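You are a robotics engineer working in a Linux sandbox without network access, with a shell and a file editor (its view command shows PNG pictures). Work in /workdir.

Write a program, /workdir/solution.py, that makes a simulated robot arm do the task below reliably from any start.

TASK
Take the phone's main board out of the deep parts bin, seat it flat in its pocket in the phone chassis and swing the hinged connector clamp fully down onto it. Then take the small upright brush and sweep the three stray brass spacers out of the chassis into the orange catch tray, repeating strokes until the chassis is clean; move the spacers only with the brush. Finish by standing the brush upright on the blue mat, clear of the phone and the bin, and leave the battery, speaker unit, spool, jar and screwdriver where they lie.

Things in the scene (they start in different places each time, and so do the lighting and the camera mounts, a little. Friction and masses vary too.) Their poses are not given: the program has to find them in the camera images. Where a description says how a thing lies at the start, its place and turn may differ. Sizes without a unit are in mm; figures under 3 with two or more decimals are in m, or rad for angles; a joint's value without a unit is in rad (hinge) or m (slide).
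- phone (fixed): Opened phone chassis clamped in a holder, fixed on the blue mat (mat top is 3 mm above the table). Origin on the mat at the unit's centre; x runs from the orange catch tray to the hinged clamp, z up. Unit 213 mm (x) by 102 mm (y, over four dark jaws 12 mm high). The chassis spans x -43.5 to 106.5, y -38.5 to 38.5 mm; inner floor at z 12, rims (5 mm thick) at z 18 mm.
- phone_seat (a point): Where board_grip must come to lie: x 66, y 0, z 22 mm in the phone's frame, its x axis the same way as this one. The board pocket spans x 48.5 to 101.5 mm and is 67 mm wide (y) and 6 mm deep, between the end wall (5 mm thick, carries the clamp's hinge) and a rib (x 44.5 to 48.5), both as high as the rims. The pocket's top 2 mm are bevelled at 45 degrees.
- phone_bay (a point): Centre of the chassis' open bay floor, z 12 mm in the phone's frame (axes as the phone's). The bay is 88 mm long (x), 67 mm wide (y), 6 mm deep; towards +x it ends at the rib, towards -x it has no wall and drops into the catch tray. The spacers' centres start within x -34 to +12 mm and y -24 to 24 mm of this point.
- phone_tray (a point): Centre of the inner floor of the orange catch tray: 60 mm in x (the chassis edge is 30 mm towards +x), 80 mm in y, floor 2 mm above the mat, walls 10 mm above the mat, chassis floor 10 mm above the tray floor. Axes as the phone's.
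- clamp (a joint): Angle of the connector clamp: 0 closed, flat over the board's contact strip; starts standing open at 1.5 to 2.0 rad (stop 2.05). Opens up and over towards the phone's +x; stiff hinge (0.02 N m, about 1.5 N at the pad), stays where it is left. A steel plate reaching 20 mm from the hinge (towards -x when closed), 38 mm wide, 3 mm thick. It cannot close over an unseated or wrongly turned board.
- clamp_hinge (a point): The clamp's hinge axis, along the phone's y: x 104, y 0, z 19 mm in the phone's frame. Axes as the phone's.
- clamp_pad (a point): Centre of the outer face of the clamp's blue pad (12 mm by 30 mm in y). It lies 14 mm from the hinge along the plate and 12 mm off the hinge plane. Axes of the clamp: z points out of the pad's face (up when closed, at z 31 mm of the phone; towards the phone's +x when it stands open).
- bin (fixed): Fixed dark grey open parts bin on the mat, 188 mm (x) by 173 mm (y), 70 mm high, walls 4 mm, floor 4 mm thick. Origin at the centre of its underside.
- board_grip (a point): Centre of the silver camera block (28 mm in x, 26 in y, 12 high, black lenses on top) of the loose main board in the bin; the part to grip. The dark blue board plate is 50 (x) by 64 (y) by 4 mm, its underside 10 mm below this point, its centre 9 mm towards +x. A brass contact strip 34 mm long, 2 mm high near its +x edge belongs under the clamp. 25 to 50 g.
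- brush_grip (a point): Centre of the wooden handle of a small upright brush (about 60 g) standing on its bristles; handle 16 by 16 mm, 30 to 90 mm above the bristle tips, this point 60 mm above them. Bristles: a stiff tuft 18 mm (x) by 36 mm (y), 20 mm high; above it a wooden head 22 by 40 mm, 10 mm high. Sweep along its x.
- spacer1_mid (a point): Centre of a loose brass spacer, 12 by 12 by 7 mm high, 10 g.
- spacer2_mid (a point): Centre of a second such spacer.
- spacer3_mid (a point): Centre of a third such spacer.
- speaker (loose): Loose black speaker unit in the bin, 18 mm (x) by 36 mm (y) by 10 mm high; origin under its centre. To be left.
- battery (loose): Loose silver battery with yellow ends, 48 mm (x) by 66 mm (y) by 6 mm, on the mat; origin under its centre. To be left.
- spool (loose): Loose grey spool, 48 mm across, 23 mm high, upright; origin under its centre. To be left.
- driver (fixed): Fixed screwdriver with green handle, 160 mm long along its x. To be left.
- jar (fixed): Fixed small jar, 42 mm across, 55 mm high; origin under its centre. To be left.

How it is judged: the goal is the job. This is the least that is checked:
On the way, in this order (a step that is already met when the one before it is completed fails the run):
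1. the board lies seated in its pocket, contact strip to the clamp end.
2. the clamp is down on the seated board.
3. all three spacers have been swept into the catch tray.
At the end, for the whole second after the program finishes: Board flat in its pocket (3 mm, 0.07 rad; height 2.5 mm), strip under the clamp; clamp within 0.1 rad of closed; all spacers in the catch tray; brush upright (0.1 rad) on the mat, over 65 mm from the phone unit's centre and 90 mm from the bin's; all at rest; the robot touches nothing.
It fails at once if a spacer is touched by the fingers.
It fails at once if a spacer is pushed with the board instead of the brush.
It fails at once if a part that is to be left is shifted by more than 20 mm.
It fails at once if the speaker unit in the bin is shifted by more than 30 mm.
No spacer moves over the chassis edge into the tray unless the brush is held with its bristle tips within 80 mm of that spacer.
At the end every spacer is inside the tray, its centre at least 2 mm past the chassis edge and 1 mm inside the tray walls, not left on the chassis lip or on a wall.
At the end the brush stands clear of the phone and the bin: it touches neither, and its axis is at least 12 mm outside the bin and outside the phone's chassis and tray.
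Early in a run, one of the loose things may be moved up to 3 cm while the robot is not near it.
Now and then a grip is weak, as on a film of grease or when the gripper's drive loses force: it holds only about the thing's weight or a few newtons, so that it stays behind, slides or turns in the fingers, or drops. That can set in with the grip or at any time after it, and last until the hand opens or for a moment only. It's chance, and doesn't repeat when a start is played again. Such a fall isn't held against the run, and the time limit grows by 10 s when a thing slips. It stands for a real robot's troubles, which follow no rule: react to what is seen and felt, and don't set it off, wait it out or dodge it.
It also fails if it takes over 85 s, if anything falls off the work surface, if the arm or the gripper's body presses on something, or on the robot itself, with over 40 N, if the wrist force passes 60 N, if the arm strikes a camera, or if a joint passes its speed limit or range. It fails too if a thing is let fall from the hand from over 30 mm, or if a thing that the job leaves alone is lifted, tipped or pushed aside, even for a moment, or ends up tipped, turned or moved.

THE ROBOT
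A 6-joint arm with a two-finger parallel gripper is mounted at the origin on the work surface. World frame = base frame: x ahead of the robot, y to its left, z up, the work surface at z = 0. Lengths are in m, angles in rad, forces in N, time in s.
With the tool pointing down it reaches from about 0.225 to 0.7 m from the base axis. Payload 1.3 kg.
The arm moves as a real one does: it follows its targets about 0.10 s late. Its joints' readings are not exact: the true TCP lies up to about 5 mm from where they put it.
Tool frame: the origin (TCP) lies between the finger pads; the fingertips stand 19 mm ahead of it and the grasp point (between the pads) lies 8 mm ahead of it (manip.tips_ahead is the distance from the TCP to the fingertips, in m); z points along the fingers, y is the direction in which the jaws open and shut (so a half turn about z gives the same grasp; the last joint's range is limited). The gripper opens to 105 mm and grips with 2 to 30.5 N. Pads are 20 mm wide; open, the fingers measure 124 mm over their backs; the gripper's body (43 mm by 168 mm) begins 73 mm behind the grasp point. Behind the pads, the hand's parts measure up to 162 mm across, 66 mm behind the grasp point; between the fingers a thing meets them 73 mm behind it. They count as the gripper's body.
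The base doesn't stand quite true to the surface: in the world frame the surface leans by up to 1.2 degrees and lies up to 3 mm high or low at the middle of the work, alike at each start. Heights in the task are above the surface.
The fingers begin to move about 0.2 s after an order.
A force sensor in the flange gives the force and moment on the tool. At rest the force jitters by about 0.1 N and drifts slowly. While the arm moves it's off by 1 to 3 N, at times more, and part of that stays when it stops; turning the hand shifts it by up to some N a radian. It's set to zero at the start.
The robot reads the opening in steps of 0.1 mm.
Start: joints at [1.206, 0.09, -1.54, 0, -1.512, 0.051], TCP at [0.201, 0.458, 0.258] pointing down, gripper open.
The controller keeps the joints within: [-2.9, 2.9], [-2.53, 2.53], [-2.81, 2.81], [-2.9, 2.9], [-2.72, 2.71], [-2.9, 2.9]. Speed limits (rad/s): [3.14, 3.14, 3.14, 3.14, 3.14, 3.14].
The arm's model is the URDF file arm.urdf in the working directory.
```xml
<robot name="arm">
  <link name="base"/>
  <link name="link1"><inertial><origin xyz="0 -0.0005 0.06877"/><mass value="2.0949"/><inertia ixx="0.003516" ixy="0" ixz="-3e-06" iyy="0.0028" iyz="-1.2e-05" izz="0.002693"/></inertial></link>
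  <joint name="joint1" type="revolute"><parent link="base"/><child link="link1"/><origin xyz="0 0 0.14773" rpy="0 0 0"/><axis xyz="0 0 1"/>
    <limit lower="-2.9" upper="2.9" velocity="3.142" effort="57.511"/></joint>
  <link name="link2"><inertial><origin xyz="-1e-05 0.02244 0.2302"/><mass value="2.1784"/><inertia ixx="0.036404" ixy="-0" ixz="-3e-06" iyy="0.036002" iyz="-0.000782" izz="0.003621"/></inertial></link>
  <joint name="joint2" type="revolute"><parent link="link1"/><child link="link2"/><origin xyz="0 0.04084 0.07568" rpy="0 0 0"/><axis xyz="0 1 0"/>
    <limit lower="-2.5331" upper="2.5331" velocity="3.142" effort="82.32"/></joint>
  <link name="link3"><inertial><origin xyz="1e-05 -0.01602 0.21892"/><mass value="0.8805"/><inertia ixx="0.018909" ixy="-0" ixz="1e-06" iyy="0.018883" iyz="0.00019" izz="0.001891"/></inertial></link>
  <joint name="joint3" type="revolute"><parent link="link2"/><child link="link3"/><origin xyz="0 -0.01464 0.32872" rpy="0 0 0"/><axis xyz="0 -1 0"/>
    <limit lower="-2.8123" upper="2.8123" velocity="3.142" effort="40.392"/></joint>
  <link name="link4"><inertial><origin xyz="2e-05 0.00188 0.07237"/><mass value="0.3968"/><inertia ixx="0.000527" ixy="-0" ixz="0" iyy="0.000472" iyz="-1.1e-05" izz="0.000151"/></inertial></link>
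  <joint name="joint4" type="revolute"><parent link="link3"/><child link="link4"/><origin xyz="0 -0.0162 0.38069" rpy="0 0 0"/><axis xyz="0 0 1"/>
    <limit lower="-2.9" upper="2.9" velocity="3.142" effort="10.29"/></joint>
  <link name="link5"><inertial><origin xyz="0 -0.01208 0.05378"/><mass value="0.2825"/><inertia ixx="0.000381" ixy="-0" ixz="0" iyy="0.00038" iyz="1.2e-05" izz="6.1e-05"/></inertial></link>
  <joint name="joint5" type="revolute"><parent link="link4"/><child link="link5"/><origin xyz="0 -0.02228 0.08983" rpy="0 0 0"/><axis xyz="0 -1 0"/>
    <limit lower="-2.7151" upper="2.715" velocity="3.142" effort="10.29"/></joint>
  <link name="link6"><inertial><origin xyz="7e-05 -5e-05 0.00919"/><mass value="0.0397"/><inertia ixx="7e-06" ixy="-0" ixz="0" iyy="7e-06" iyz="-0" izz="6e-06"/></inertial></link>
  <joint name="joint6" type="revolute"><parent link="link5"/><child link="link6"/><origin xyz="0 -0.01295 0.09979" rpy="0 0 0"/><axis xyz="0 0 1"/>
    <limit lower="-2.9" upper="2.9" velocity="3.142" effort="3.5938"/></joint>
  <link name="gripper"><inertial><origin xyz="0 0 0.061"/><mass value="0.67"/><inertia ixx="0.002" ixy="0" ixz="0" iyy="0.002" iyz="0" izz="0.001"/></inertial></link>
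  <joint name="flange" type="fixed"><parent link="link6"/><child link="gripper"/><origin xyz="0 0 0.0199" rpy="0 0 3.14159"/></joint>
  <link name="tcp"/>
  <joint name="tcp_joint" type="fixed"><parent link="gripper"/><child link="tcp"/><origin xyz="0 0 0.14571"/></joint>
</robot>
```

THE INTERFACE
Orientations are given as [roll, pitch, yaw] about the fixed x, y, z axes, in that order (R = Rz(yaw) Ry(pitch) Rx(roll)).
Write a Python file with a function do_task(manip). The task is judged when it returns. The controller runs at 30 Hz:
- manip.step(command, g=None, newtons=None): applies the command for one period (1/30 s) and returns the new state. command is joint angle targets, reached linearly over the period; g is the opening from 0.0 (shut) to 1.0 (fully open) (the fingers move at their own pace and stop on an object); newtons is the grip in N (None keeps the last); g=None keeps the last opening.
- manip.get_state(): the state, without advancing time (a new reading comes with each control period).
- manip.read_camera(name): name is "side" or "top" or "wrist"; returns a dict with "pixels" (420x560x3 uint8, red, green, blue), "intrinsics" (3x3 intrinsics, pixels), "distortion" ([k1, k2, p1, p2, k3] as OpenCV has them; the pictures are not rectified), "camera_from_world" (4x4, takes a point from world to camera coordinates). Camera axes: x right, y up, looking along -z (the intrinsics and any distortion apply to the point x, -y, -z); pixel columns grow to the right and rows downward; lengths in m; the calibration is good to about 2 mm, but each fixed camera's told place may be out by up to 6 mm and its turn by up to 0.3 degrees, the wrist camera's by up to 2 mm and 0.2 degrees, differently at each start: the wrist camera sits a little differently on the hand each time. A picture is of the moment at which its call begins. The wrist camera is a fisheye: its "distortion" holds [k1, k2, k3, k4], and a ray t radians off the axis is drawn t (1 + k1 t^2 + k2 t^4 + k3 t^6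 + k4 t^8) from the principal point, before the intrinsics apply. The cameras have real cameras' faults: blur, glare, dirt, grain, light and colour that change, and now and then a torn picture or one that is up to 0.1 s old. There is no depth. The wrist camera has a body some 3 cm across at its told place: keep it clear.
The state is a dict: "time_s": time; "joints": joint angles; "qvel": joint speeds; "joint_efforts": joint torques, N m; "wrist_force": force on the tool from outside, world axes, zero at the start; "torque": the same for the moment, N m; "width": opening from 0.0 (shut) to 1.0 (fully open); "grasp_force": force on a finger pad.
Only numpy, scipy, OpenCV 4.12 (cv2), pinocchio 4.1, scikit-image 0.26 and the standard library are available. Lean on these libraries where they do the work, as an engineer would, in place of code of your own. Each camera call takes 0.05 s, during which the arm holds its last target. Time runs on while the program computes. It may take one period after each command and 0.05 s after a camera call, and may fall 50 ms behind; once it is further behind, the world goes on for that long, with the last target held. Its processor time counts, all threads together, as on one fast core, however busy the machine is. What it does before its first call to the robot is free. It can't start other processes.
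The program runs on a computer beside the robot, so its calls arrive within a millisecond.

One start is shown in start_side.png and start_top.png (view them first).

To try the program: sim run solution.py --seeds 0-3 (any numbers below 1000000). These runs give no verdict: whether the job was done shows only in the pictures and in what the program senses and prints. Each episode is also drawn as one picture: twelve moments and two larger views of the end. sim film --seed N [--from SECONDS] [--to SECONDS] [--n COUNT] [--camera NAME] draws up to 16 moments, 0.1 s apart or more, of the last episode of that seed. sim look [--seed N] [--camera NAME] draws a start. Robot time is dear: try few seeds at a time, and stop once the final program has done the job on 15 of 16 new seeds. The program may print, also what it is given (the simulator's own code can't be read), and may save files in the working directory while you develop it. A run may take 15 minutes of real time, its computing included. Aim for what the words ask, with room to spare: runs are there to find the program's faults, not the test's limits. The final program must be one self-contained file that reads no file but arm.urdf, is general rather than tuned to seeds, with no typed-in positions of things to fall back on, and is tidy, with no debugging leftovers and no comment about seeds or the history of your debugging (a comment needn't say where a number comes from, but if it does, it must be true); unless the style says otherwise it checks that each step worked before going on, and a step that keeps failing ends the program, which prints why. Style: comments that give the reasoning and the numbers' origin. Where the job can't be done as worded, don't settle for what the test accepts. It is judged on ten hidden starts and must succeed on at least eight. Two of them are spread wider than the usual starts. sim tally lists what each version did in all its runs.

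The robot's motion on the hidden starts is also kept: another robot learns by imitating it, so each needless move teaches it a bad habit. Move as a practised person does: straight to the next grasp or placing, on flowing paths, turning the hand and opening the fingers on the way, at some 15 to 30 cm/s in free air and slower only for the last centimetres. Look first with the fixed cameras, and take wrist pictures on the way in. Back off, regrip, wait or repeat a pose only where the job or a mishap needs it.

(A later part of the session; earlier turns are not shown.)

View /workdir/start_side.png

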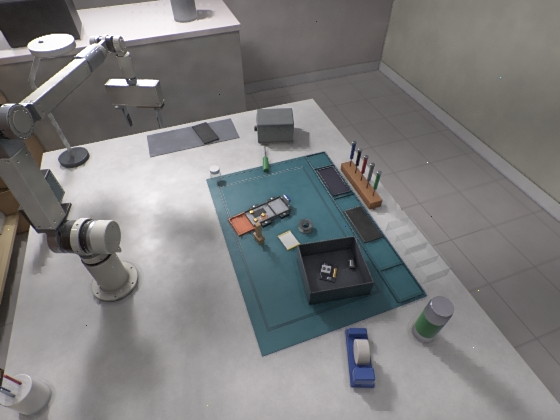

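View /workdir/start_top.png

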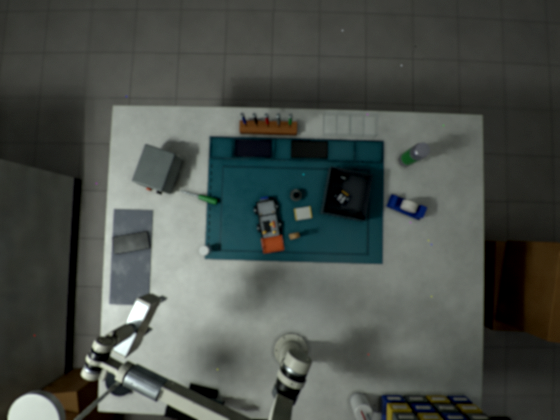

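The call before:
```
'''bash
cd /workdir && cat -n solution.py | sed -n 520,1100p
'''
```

```text
   520	    """One smooth displacement of the hand. Moves add up, so overlapping ones round their corner and
   521	    a correction can be laid over a move that is under way."""
   522	
   523	    def __init__(self, start, offsets, speed):
   524	        self.start = start
   525	        self.offsets = offsets
   526	        lengths = np.linalg.norm(np.diff(offsets, axis=0) * (1, 1, 1, 200, 200, 200), axis=1)
   527	        self.distance = np.r_[0, np.cumsum(lengths + 1e-6)]     # a radian counts as 200 mm
   528	        length = self.distance[-1]
   529	        self.ramp = max(min(speed / ACCELERATION, np.sqrt(length / ACCELERATION)), 0.15)
   530	        self.duration = max(length / speed, self.ramp) + self.ramp
   531	
   532	    def remaining(self, now):
   533	        def ramped(t):                              # distance run at unit speed after a cosine ramp
   534	            u = np.clip(t, 0, self.ramp)
   535	            return (u - self.ramp / np.pi * np.sin(np.pi * u / self.ramp)) / 2 + max(t - self.ramp, 0)
   536	
   537	        t, cruise = now - self.start, self.duration - self.ramp
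   538	        run = (ramped(t) - ramped(t - cruise)) / cruise * self.distance[-1]
   539	        return self.offsets[-1] - [np.interp(run, self.distance, column) for column in self.offsets.T]
   540	
   541	
   542	class Arm:
   543	    """Streams hand poses to the robot, and watches the grip and the wrist force meanwhile."""
   544	
   545	    def __init__(self, manip):
   546	        self.manip = manip
   547	        self.model = pin.buildModelFromUrdf(URDF)
   548	        self.data = self.model.createData()
   549	        self.tcp = self.model.getFrameId("tcp")
   550	        self.state = manip.get_state()
   551	        self.q = np.array(self.state["joints"])
   552	        self.sent = [(self.state["time_s"], self.q)]
   553	        self.trim, self.lagging = np.zeros(6), np.zeros(6)
   554	        self.goal = coords(self.hand)
   555	        self.moves = []
   556	        self.clock = 0.0
   557	        self.opening = 105.0
   558	        self.held_width = None
   559	        self.forces = [np.array(self.state["wrist_force"])]
   560	        self.speeds = [0.0]
   561	        self.hand_in_camera = Picture(manip.read_camera("wrist")).from_world @ self.hand
   562	
   563	    def forward(self, q):
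   564	        pin.framesForwardKinematics(self.model, self.data, q)
   565	        T = self.data.oMf[self.tcp].homogeneous.copy()
   566	        T[:3, 3] *= 1000
   567	        return T
   568	
   569	    def solve(self, hand, q):
   570	        """Joint angles for a hand pose by Newton steps from q, or None if it is out of reach."""
   571	        tool = hand @ inv(HAND_IN_TOOL)
   572	        for _ in range(12):
   573	            T = self.forward(q)
   574	            error = np.r_[(tool[:3, 3] - T[:3, 3]) / 1000, pin.log3(tool[:3, :3] @ T[:3, :3].T)]
   575	            if np.abs(error).max() < 1e-5:
   576	                return q if (np.abs(q) < self.model.upperPositionLimit - 0.03).all() else None
   577	            J = pin.computeFrameJacobian(self.model, self.data, q, self.tcp, pin.LOCAL_WORLD_ALIGNED)
   578	            q = q + np.linalg.solve(J.T @ J + 1e-5 * np.eye(6), J.T @ error)
   579	        return None
   580	
   581	    def can_follow(self, *path):
   582	        """Whether the hand can go through these poses, well clear of a stretched elbow or straight wrist."""
   583	        q, points = self.q, [self.goal] + [coords(T) for T in path]
   584	        for a, b in zip(points, points[1:]):
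   585	            for point in np.linspace(a, b, 12):
   586	                q = self.solve(pose(*point), q)
   587	                if q is None or abs(q[2]) < 0.35 or abs(q[4]) < 0.35:
   588	                    return False
   589	        return True
   590	
   591	    @property
   592	    def hand(self):
   593	        """Where the joints' readings put the hand."""
   594	        return self.forward(np.array(self.state["joints"])) @ HAND_IN_TOOL
   595	
   596	    @property
   597	    def width(self):
   598	        return self.state["width"] * 105
   599	
   600	    @property
   601	    def target(self):
   602	        return self.goal - sum((move.remaining(self.clock) for move in self.moves), np.zeros(6))
   603	
   604	    @property
   605	    def time_left(self):
   606	        return max((move.start + move.duration - self.clock for move in self.moves), default=0.0)
   607	
   608	    def step(self, advance=PERIOD):
   609	        self.clock += advance
   610	        self.moves = [move for move in self.moves if move.start + move.duration > self.clock]
   611	        q = self.solve(pose(*self.target), self.q)
   612	        if q is None:
   613	            raise Failure(f"the hand cannot reach {np.round(self.target, 2)}")
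   614	        change = q - self.q
   615	        before, self.q = self.q, self.q + change / max(1, np.abs(change).max() / (2.5 * PERIOD))    # limit 3.14 rad/s
   616	        was, then = self.hand[:3, 3], self.state["time_s"]
   617	        self.state = self.manip.step(self.q + self.trim + 0.5 * self.lagging, self.opening / 105, GRIP_FORCE)
   618	        # Friction holds a reversing joint back by up to 6 mrad, 3 mm at the hand. Feeding back how far
   619	        # each joint trails its delayed target takes most of that out.
   620	        now = self.state["time_s"]
   621	        self.sent = self.sent[-12:] + [(now - PERIOD + 1e-4, before), (now, self.q)]
   622	        times, angles = zip(*self.sent)
   623	        due = [np.interp(now - LAG, times, column) for column in np.transpose(angles)]
   624	        self.lagging = np.clip(due - np.array(self.state["joints"]), -0.006, 0.006)
   625	        self.trim = np.clip(self.trim + PERIOD * (5 * self.lagging - self.trim), -0.006, 0.006)
   626	
   627	        self.speeds = self.speeds[-3:] + [np.linalg.norm(self.hand[:3, 3] - was) / (now - then)]
   628	        self.forces = self.forces[-24:] + [np.array(self.state["wrist_force"])]
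   629	        if self.held_width and self.width < self.held_width - 5:
   630	            self.held_width = None
   631	            raise Mishap("it left the fingers")
   632	        if self.moves and np.linalg.norm(self.forces[-1] - np.median(self.forces, axis=0)) > BUMP:
   633	            self.stop()
   634	            self.forces = self.forces[-1:]
   635	            raise Mishap("the hand ran into something")
   636	
   637	    def go(self, *path, speed=FREE_SPEED):
   638	        """Start a move from the present goal through the hand poses given; it runs as step() is called."""
   639	        points = np.array([self.goal] + [coords(T) for T in path])
   640	        self.moves.append(Move(self.clock, points - self.goal, speed))
   641	        self.goal = points[-1]
   642	
   643	    def shift(self, dx=0.0, dy=0.0, dz=0.0, speed=FREE_SPEED):
   644	        self.go(pose(dx, dy, dz) @ pose(*self.goal), speed=speed)
   645	
   646	    def run(self, left=0.0):
   647	        """Carry on until the moves under way have no more than left seconds to go."""
   648	        while self.time_left > left:
   649	            self.step()
   650	
   651	    def wait(self, seconds):
   652	        for _ in range(round(seconds / PERIOD)):
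   653	            self.step()
   654	
   655	    def stop(self):
   656	        """Drop the moves under way and stay where the hand is."""
   657	        self.moves, self.goal = [], coords(self.hand)
   658	        self.q = np.array(self.state["joints"])
   659	        self.sent, self.lagging = [(self.state["time_s"], self.q)], np.zeros(6)
   660	
   661	    def brake(self):
   662	        """Drop the moves under way and let the lagging arm run out to its present target."""
   663	        self.moves, self.goal = [], self.target
   664	
   665	    def feel(self, newtons, left=0.0):
   666	        """Like run(), but stops when something pushes up on the hand. Returns whether something did."""
   667	        rest = np.median(self.forces, axis=0)[2]
   668	        while self.time_left > left:
   669	            self.step()
   670	            # Braking from more than a creep shows as up to 3 N on the sensor.
   671	            limit = rest + newtons + (3 if max(self.speeds) > 2.5 * TOUCH_SPEED else 0)
   672	            if min(force[2] for force in self.forces[-2:]) > limit or self.forces[-1][2] > limit + 4:
   673	                self.stop()
   674	                return True
   675	        return False
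   676	
   677	    def look(self):
   678	        """A wrist picture. The camera call holds the target for 0.05 s; running half of that ahead
   679	        before it and catching up after it keeps the lagging arm moving evenly."""
   680	        self.step(PERIOD + 0.025)
   681	        picture = Picture(self.manip.read_camera("wrist"))
   682	        self.clock += 0.025
   683	        picture.hand = inv(picture.from_world) @ self.hand_in_camera
   684	        picture.blockers.append((picture.hand, hand_boxes(self.width)))
   685	        return picture
   686	
   687	    def grip(self, width):
   688	        """Close on a thing of the given width; a Mishap if it isn't there."""
   689	        self.opening = 0.0
   690	        widths = [self.width]
   691	        while len(widths) < 45 and not (np.ptp(widths[-3:]) < 0.5 and self.width < widths[0] - 3 and len(widths) > 3):
   692	            self.step()
   693	            widths.append(self.width)
   694	        if abs(self.width - width) > 4:
   695	            raise Mishap(f"the fingers closed to {self.width:.0f} mm, not {width} mm")
   696	        self.held_width = self.width
   697	
   698	    def release(self, opening):
   699	        self.held_width, self.opening = None, opening
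   700	        for _ in range(30):
   701	            self.step()
   702	            if self.width > opening - 5:
   703	                break
   704	
   705	
   706	# --------------------------------------------------------------------------------------------- task
   707	
   708	@dataclasses.dataclass(frozen=True, eq=False)
   709	class Part:
   710	    """A thing that the hand picks up."""
   711	    name: str
   712	    model: Model
   713	    grip: np.ndarray    # the hand's pose in the part's frame
   714	    width: float        # of the fingers on it
   715	    opening: float      # of the fingers on the way to it
   716	    firm: tuple         # how far from the expected pose a firm grip may hold it, as for fit()
   717	    pivot: float        # height above the fingertips about which a weak grip lets it swing
   718	    slides: tuple       # slides down the fingers from which to look for it then
   719	    halo: np.ndarray    # how much more than its own boxes it is taken to hide when held
   720	    rests: tuple        # ways in which it may lie after a fall
   721	
   722	
   723	# The fingertips stay 5.5 mm above the board's plate, clear of its chips, and hold the block's upper half.
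   724	THE_BOARD = Part("board", BOARD, grip=pose(z=-0.5), width=26, opening=44,
   725	                 firm=(2, 2, 1.5, 0.01, 0.03, 0.03), pivot=4, slides=(0, 4),
   726	                 halo=box(-1.5, 1.5, -1.5, 1.5, -1.5, 1.5), rests=(pose(z=14),))
   727	# The pads' middle is at brush_grip. Its bristles are as yellow as brass, and trail if the grip gives.
   728	# It may stand, lie on its broad side, or lie on its narrow side with the handle level or drooping.
   729	THE_BRUSH = Part("brush", BRUSH, grip=pose(z=49), width=16, opening=34,
   730	                 firm=(0.3, 2, 0.2, 0.005, 0.003, 0.03), pivot=11, slides=(-8, 4, 16, 28),
   731	                 halo=box(-1.5, 6, -1.5, 1.5, -1.5, 1.5),
   732	                 rests=(pose(), pose(-45, 0, 12, pitch=1.62), pose(0, 45, 20, roll=1.55), pose(0, 45, 26, roll=1.77)))
   733	BOARD_CORNERS = plane(np.eye(4), (-16, 34), (-32, 32), -10).reshape(-1, 3)
   734	SEAT, HINGE = pose(66, 0, 22), pose(104, 0, 19)
   735	# Points along the lower edges of the gripper's body, and on the wrist camera, in the hand's frame.
   736	HAND_BULK = np.vstack([plane(np.eye(4), (-22, 22), np.linspace(-84, 84, 7), 84).reshape(-1, 3), (100, 0, 130)])
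   737	SWEEP_HEIGHT = 14       # bristle tips 2 mm above the bay's floor, well below the spacers' tops
   738	ABOVE_ALL = 90 + 18     # over the brush, the tallest thing on the mat
   739	
   740	# How far a fit may stray from its starting pose (x, y, z, roll, pitch, yaw).
   741	RESTING = (10, 10, 4, 0.003, 0.003, 0.2)
   742	TUMBLED = (5, 5, 5, 0.2, 0.2, 0.2)
   743	GOOD_FIT = 0.55         # share of edges met: sharp pictures gave 0.6 to 1, wrong poses under 0.4
   744	GOOD_MATCH = 0.5        # correlation
   745	
   746	
   747	def height(T):
   748	    return (inv(MAT) @ T)[2, 3]
   749	
   750	
   751	def at_height(T, above_mat):
   752	    return pose(z=above_mat - height(T)) @ T
   753	
   754	
   755	def tilt(T):
   756	    return np.arccos(np.clip(T[:3, 2] @ MAT[:3, 2], -1, 1))
   757	
   758	
   759	def squared(T):
   760	    """T, set square on the mat at its own height."""
   761	    x, y, z, _, _, yaw = coords(inv(MAT) @ T)
   762	    return on_mat(x, y, yaw, z)
   763	
   764	
   765	def apart(A, B, points):
   766	    """How far the two poses put any of the points from each other."""
   767	    return np.linalg.norm(apply(A, points) - apply(B, points), axis=-1).max()
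   768	
   769	
   770	def measure(model, picture, guess):
   771	    """The part's exact pose in a sharp wrist picture, or None."""
   772	    T, met = fit(model, picture, guess, RESTING)
   773	    if met < GOOD_FIT + 0.1:
   774	        rough, _ = search(model, [picture], guess, 25, turns(0.1, 0.05), 2)
   775	        T, met = best([(T, met), fit(model, picture, rough, RESTING)])
   776	    return T if met > GOOD_FIT else None
   777	
   778	
   779	def plan_stroke(spacers):
   780	    """Start (x, y in the phone's frame) of the stroke that takes most spacers squarely.
   781	
   782	    The 36 mm tuft keeps 3 mm from the rims within 12.5 mm of the middle. A spacer up to 12 mm off the
   783	    tuft's middle is pushed straight; one 16 to 26 mm off is only grazed, and may jam beside the rim."""
   784	    x, y = np.transpose(spacers)
   785	    lanes = np.arange(-12.5, 13, 0.5)[:, None]
   786	    off = np.abs(y - lanes)
   787	    grazed = (off > 16) & (off < 26.5)
   788	    narrow = lanes * np.sign(y - lanes) > -4
   789	    merit = np.clip((16 - off) / 4, 0, 1) * (1 - (off / 40) ** 2) - grazed * np.where(narrow, 0.6, 0.15)
   790	    chosen = np.argmax(merit.sum(1))
   791	    # Half a spacer's diagonal, half the tuft and 6 mm to spare, but 3 mm short of the rib.
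   792	    return min(x[off[chosen] < 30].max() + 8.5 + 9 + 6, 44.5 - 9 - 3), lanes[chosen, 0]
   793	
   794	
   795	class Job:
   796	    def __init__(self, manip):
   797	        self.arm = Arm(manip)
   798	        self.phone_model = PHONE
   799	        self.phone_heights = []     # above the nominal mat, as the wrist camera has measured it
   800	        self.in_hand = None         # pose of the held part in the hand's frame
< truncated lines 282-317 >
...f part:
   837	            self.check_hold(part, picture)
   838	            picture.decoys.clear()
   839	            picture.blockers.append((picture.hand @ self.in_hand, [b + part.halo for b in part.model.solids]))
   840	        return picture
   841	
   842	    def check_hold(self, part, picture):
   843	        """Measure the held part in the hand. It rides with the camera, so it is sharp even in flight."""
   844	        expected = picture.hand @ self.in_hand
   845	        if picture.decoys and not picture.clear_of_decoys(apply(expected, [(9, -18, 0), (9, 18, 0)])).all():
   846	            return                                  # too little of its outline is left to judge by
   847	        T, met = fit(part.model, picture, expected, part.firm)
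   848	        print('held', coords(inv(picture.hand) @ T), round(met, 2))
   849	        if met < 0.6:
   850	            # A weak grip lets it slide down the fingers and swing about the axis through the pads.
   851	            pads = picture.hand @ pose(z=part.pivot)
   852	            starts = [pads @ pose(pitch=swing) @ pose(z=-slide) @ inv(pads) @ expected
   853	                      for swing in turns(0.6, 0.15) for slide in part.slides]
   854	            slipped, slipped_met = best(fit(part.model, picture, start, (4, 1, 6, 0.01, 0.15, 0.02), (8, 5, 3, 2))
   855	                                        for start in starts)
   856	            print('  wide', coords(inv(picture.hand) @ slipped), round(slipped_met, 2))
   857	            if slipped_met > max(met + 0.3, 0.78):  # a wrong pose among so many tries can reach 0.73
   858	                T, met = slipped, slipped_met
   859	        if met > GOOD_FIT:
   860	            self.in_hand = inv(picture.hand) @ T
   861	
   862	    def glimpse_phone(self, picture):
   863	        """Place the phone roughly in a picture taken in flight, and note the spacers if all of them show.
   864	        Blur or an old picture shifts both alike, so the spacers' places in the phone hold good."""
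   865	        T, score = search(self.phone_model, [picture], self.phone, 30, turns(0.08, 0.04), 2)
   866	        if score < GOOD_MATCH:
   867	            return None
   868	        spacers, _ = find_spacers(picture, T)
   869	        print('glimpse phone', coords(inv(self.phone) @ T)[[0, 1, 5]], round(score, 2), spacers)
   870	        if len(spacers) >= (3 if self.spacers is None else len(self.spacers)):
   871	            self.spacers = spacers
   872	        return T
   873	
   874	    def sight_phone(self, part=None):
   875	        """Take pictures until the phone's edges fit in one; returns it and the phone's pose in it."""
   876	        for _ in range(6):
   877	            picture = self.look(part)
   878	            T = measure(self.phone_model, picture, self.phone)
   879	            print('phone', None if T is None else (coords(T), round(height(T), 1)))
   880	            if T is not None:
   881	                return picture, T
   882	        raise Mishap("the wrist camera does not find the phone")
   883	
   884	    def measure_phone(self, part):
   885	        """Update the phone's pose. It is fixed, so a result that jumps came from an old or torn picture,
   886	        or the one before did: then look again."""
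   887	        for _ in range(3):
   888	            _, T = self.sight_phone(part)
   889	            jumped = bool(self.phone_heights) and apart(at_height(T, 0), at_height(self.phone, 0), SEAT[:3, 3]) > 1.8
   890	            self.phone_heights.append(height(T))
   891	            self.phone = at_height(T, np.median([0.0] + self.phone_heights))
   892	            if not jumped:
   893	                break
   894	
   895	    def find_fallen(self, part):
   896	        """Look down from above where the part left the hand, and return its pose."""
   897	        arm = self.arm
   898	        arm.release(part.opening + 25)
   899	        self.rise(ABOVE_ALL + 25)
   900	        x, y, _, _, _, yaw = coords(inv(MAT) @ pose(*arm.goal))
   901	        here = on_mat(x, y, yaw)
   902	        for view in (pose(), pose(-60, 70), pose(-60, -70)):    # the others show what the hand hides
   903	            arm.go(at_height(here @ view, ABOVE_ALL + 25))
   904	            arm.run()
   905	            for _ in range(2):
   906	                T, score = find_anyhow(part.model, part.rests, self.look_for(part), here, 190)
   907	                print('fallen', coords(T), score)
   908	                if score > GOOD_FIT + 0.1:
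   909	                    return T
   910	        raise Failure(f"the {part.name} fell and is not to be seen lying in a way that can be gripped")
   911	
   912	    # --- moving and gripping
   913	
   914	    def clear_height(self, start, end, radius, past_brush):
   915	        """Height above the mat at which a thing of this radius passes over everything between two poses."""
   916	        line = np.linspace(start[:3, 3], end[:3, 3], 40)
   917	        if past_brush and flat_distance(self.brush, 11, 20, line).min() < radius + 40:   # it may be moved by 30 mm
   918	            return 90 + 14
   919	        if flat_distance(self.bin, 94, 86.5, line).min() < radius + 10:
   920	            return 70 + 14
   921	        return 31 + 12                              # the closed clamp is the tallest of the rest
   922	
   923	    def rise(self, above_mat):
   924	        """Go straight up, and return in time for the next move to round the corner."""
   925	        if height(pose(*self.arm.goal)) < above_mat - 1:
   926	            self.arm.go(at_height(pose(*self.arm.goal), above_mat))
   927	            self.arm.run(min(CORNER, self.arm.time_left / 2))
   928	
   929	    def pick(self, part, T, cruise):
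   930	        """Fly to a part at the height cruise, home in on it with the wrist camera, and grip it.
   931	        Returns its pose before the grip."""
   932	        arm = self.arm
   933	        arm.opening = part.opening
   934	        self.rise(cruise)
   935	        arm.go(at_height(T @ part.grip, cruise))
   936	        arm.run(0.75)
   937	        # It may have been moved, and a picture in flight may be old: go down once two sightings agree.
   938	        expected, sighted = T, None
   939	        for attempt in range(8):
   940	            reach, turn = (46, 0.75) if attempt < 4 else (70, 1.65)
   941	            seen, score = search(part.model, [self.look_for(part)], expected, reach, turns(turn, 0.15), 2)
   942	            print('glimpse', part.name, coords(seen)[[0, 1, 5]], round(score, 2))
   943	            if score > GOOD_MATCH:
   944	                T = self.facing_phone(seen) if part is THE_BRUSH else seen
   945	                arm.go(at_height(T @ part.grip, cruise))
   946	                if sighted is not None and apart(T, sighted, [(0, -12, 0), (0, 12, 0)]) < 6.5:
   947	                    break
   948	                sighted = T
   949	            arm.wait(0.13)
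   950	        else:
   951	            raise Mishap(f"the wrist camera does not find the {part.name}")
   952	        arm.run(0.33)
   953	        return self.descend_and_grip(part, T)
   954	
   955	    def descend_and_grip(self, part, T):
   956	        """Go down on a part that lies square, correcting by two pictures on the way, and grip it."""
   957	        arm = self.arm
   958	        arm.go(T @ part.grip, speed=200)
   959	        measured = False
   960	        for left in (0.45, 0.15, 0, 0, 0):
   961	            arm.run(left)
   962	            seen = measure(part.model, self.look_for(part), T)
   963	            print('measure', part.name, None if seen is None else (coords(seen), round(height(seen), 1)))
   964	            if seen is not None:
   965	                # One picture gives a small part's bearing much better than its distance, and blur makes it
   966	                # look nearer. So it is put on the line of sight at the height it should have; only the
   967	                # crisp board, in the last and slow picture, has a say in that.
   968	                trust = 0.4 if part is THE_BOARD and left < 0.2 else 0
   969	                sight = seen[:3, 3] - (arm.hand @ inv(arm.hand_in_camera))[:3, 3]
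   970	                T = pose(*sight * (1 - trust) * (height(T) - height(seen)) / sight[2]) @ seen
   971	                arm.go(T @ part.grip)
   972	                measured = True
   973	            if measured and left < 0.2:
   974	                break
   975	        else:
   976	            raise Mishap(f"the wrist camera loses sight of the {part.name}")
   977	        arm.run(0.3)                                # the fingers take 0.3 s from the order to the part
   978	        self.close_on(part, T)
   979	        return T
   980	
   981	    def pick_askew(self, part, T, grip):
   982	        """Grip a part that has fallen and lies at a slant: measure it from a standstill, then feel down."""
   983	        arm = self.arm
   984	        arm.opening = part.opening
   985	        arm.go(at_height(T @ grip, height(pose(*arm.goal))))
   986	        arm.run(0.2)
   987	        arm.go(T @ grip @ pose(z=30), speed=NEAR_SPEED)
   988	        arm.run()
   989	        arm.wait(0.15)
   990	        seen, met = fit(part.model, self.look_for(part), T, TUMBLED, (12, 8, 6, 4, 3, 2, 2))
   991	        print('askew', coords(seen), met)
   992	        if met < GOOD_FIT:
   993	            raise Mishap(f"the wrist camera loses sight of the {part.name}")
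   994	        arm.go(seen @ grip, speed=40)
   995	        arm.feel(4)
   996	        self.close_on(part, seen)
   997	
   998	    def close_on(self, part, T):
   999	        arm = self.arm
  1000	        arm.grip(part.width)
  1001	        if arm.state["grasp_force"] < GRIP_FORCE / 2:           # too weak to carry anything: grip afresh
  1002	            arm.release(part.opening)
  1003	            arm.grip(part.width)
  1004	        self.in_hand = inv(arm.hand) @ T
  1005	        print('gripped', coords(self.in_hand), round(height(arm.hand), 1), arm.width, arm.state["grasp_force"])
  1006	
  1007	    def facing_phone(self, brush):
  1008	        """The brush looks the same after a half turn: take the pose that needs less turning to the phone."""
  1009	        return brush @ pose(yaw=np.pi) if brush[:3, 0] @ self.phone[:3, 0] < 0 else brush
  1010	
  1011	    def carry(self, T, speed=FREE_SPEED):
  1012	        """Start moving the held part to the pose T."""
  1013	        self.arm.go(T @ inv(self.in_hand), speed=speed)
  1014	
  1015	    @property
  1016	    def carried(self):
  1017	        """Where the moves under way will leave the held part."""
  1018	        return pose(*self.arm.goal) @ self.in_hand
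  1019	
  1020	    # --- the board
  1021	
  1022	    def seat_board(self):
  1023	        arm = self.arm
  1024	        if not arm.held_width:
  1025	            self.pick(THE_BOARD, self.board, ABOVE_ALL + 7)
  1026	
  1027	        def over_seat(up, back=2):
  1028	            # The open clamp can lean to within 1 mm of the board's way down, so that stays 2 mm back.
  1029	            return self.phone @ pose(-back, 0, up) @ SEAT
  1030	
  1031	        cruise = self.clear_height(self.carried, self.phone @ SEAT, 47, True) + 10
  1032	        self.carry(at_height(self.carried, max(cruise, 60)))
  1033	        arm.run(CORNER + 0.08)
  1034	        self.look(THE_BOARD)
  1035	        self.carry(at_height(over_seat(0), height(self.carried)))
  1036	        arm.run(0.65)
  1037	        seen = self.glimpse_phone(self.look(THE_BOARD))
  1038	        if seen is not None and apart(seen, self.phone, SEAT[:3, 3]) < 18:      # more would be an old picture
  1039	            self.phone = seen
  1040	            self.carry(at_height(over_seat(0), height(self.carried)))
  1041	        arm.run(0.33)
  1042	        self.carry(over_seat(36), 200)              # underside 9 mm above the open clamp's tip
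  1043	        arm.run(0.15)
  1044	        for _ in range(3):
  1045	            self.measure_phone(THE_BOARD)
  1046	            error = apart(self.carried, over_seat(height(self.carried) - height(over_seat(0))), BOARD_CORNERS)
  1047	            if error < 4:
  1048	                break
  1049	            self.carry(over_seat(36))
  1050	            arm.run()
  1051	        self.carry(over_seat(height(self.carried) - height(over_seat(0))))
  1052	        self.carry(over_seat(13), 55)
  1053	        arm.run(0.08)
  1054	        self.measure_phone(THE_BOARD)
  1055	        self.carry(over_seat(13, 0.6))              # joint friction carries it 0.6 mm outwards at the end
  1056	        self.carry(over_seat(4, 0.6), 25)
  1057	        if not arm.feel(3, 0.15):
  1058	            self.carry(over_seat(-7, 0.6), TOUCH_SPEED)
  1059	            arm.feel(2.5)
  1060	        landed = inv(self.phone @ SEAT) @ arm.hand @ self.in_hand
  1061	        print('touch', coords(landed))
  1062	        if landed[2, 3] > 3.5:                      # the rims are 6 mm above the pocket's floor
  1063	            raise Mishap("the board caught on the pocket's rim")
  1064	        arm.release(THE_BOARD.opening - 4)
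  1065	        arm.go(self.phone @ pose(72, 0, 54), speed=NEAR_SPEED)
  1066	        arm.run(0.22)
  1067	        for _ in range(3):
  1068	            picture, phone = self.sight_phone()
  1069	            picture.blockers.append((phone, [OPEN_CLAMP]))
  1070	            T, met = fit(BOARD, picture, phone @ SEAT, (5, 5, 3, 0.05, 0.05, 0.1))
  1071	            offset = np.abs(apply(inv(phone @ SEAT) @ T, BOARD_CORNERS) - BOARD_CORNERS).max(0)
  1072	            print('seated', coords(inv(phone @ SEAT) @ T), offset, met)
  1073	            # The pocket leaves 1.5 mm each way; a board on a rim is over 3.5 mm aside and 4 mm up.
  1074	            if met > GOOD_FIT and (offset < (2.8, 2.8, 3.2)).all():
  1075	                self.phone_model = ASSEMBLED
  1076	                return
  1077	            arm.run()
  1078	        raise Mishap("the board does not lie flat in its pocket")
  1079	
  1080	    def recover_board(self):
  1081	        if self.arm.held_width:
  1082	            return
  1083	        T = self.find_fallen(THE_BOARD)
  1084	        # Lying square it is on the mat, the bin's floor or the pocket's: take the nearest of those heights.
  1085	        floor = min((0, 4, 12), key=lambda floor: abs(floor + 10 - height(T)))
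  1086	        if tilt(T) < 0.07 and abs(floor + 10 - height(T)) < 4:
  1087	            self.board = at_height(squared(T), floor + 10)
  1088	        else:
  1089	            self.pick_askew(THE_BOARD, T, THE_BOARD.grip)
  1090	
  1091	    # --- the clamp
  1092	
  1093	    def close_clamp(self):
  1094	        arm = self.arm
  1095	
  1096	        def fingers_at(x, z):
  1097	            """The shut fingers, 20 mm across, with their lower edge towards the board at x, z."""
  1098	            return self.phone @ pose(x + 10, 0, z)
  1099	
  1100	        def on_pad(angle):
```

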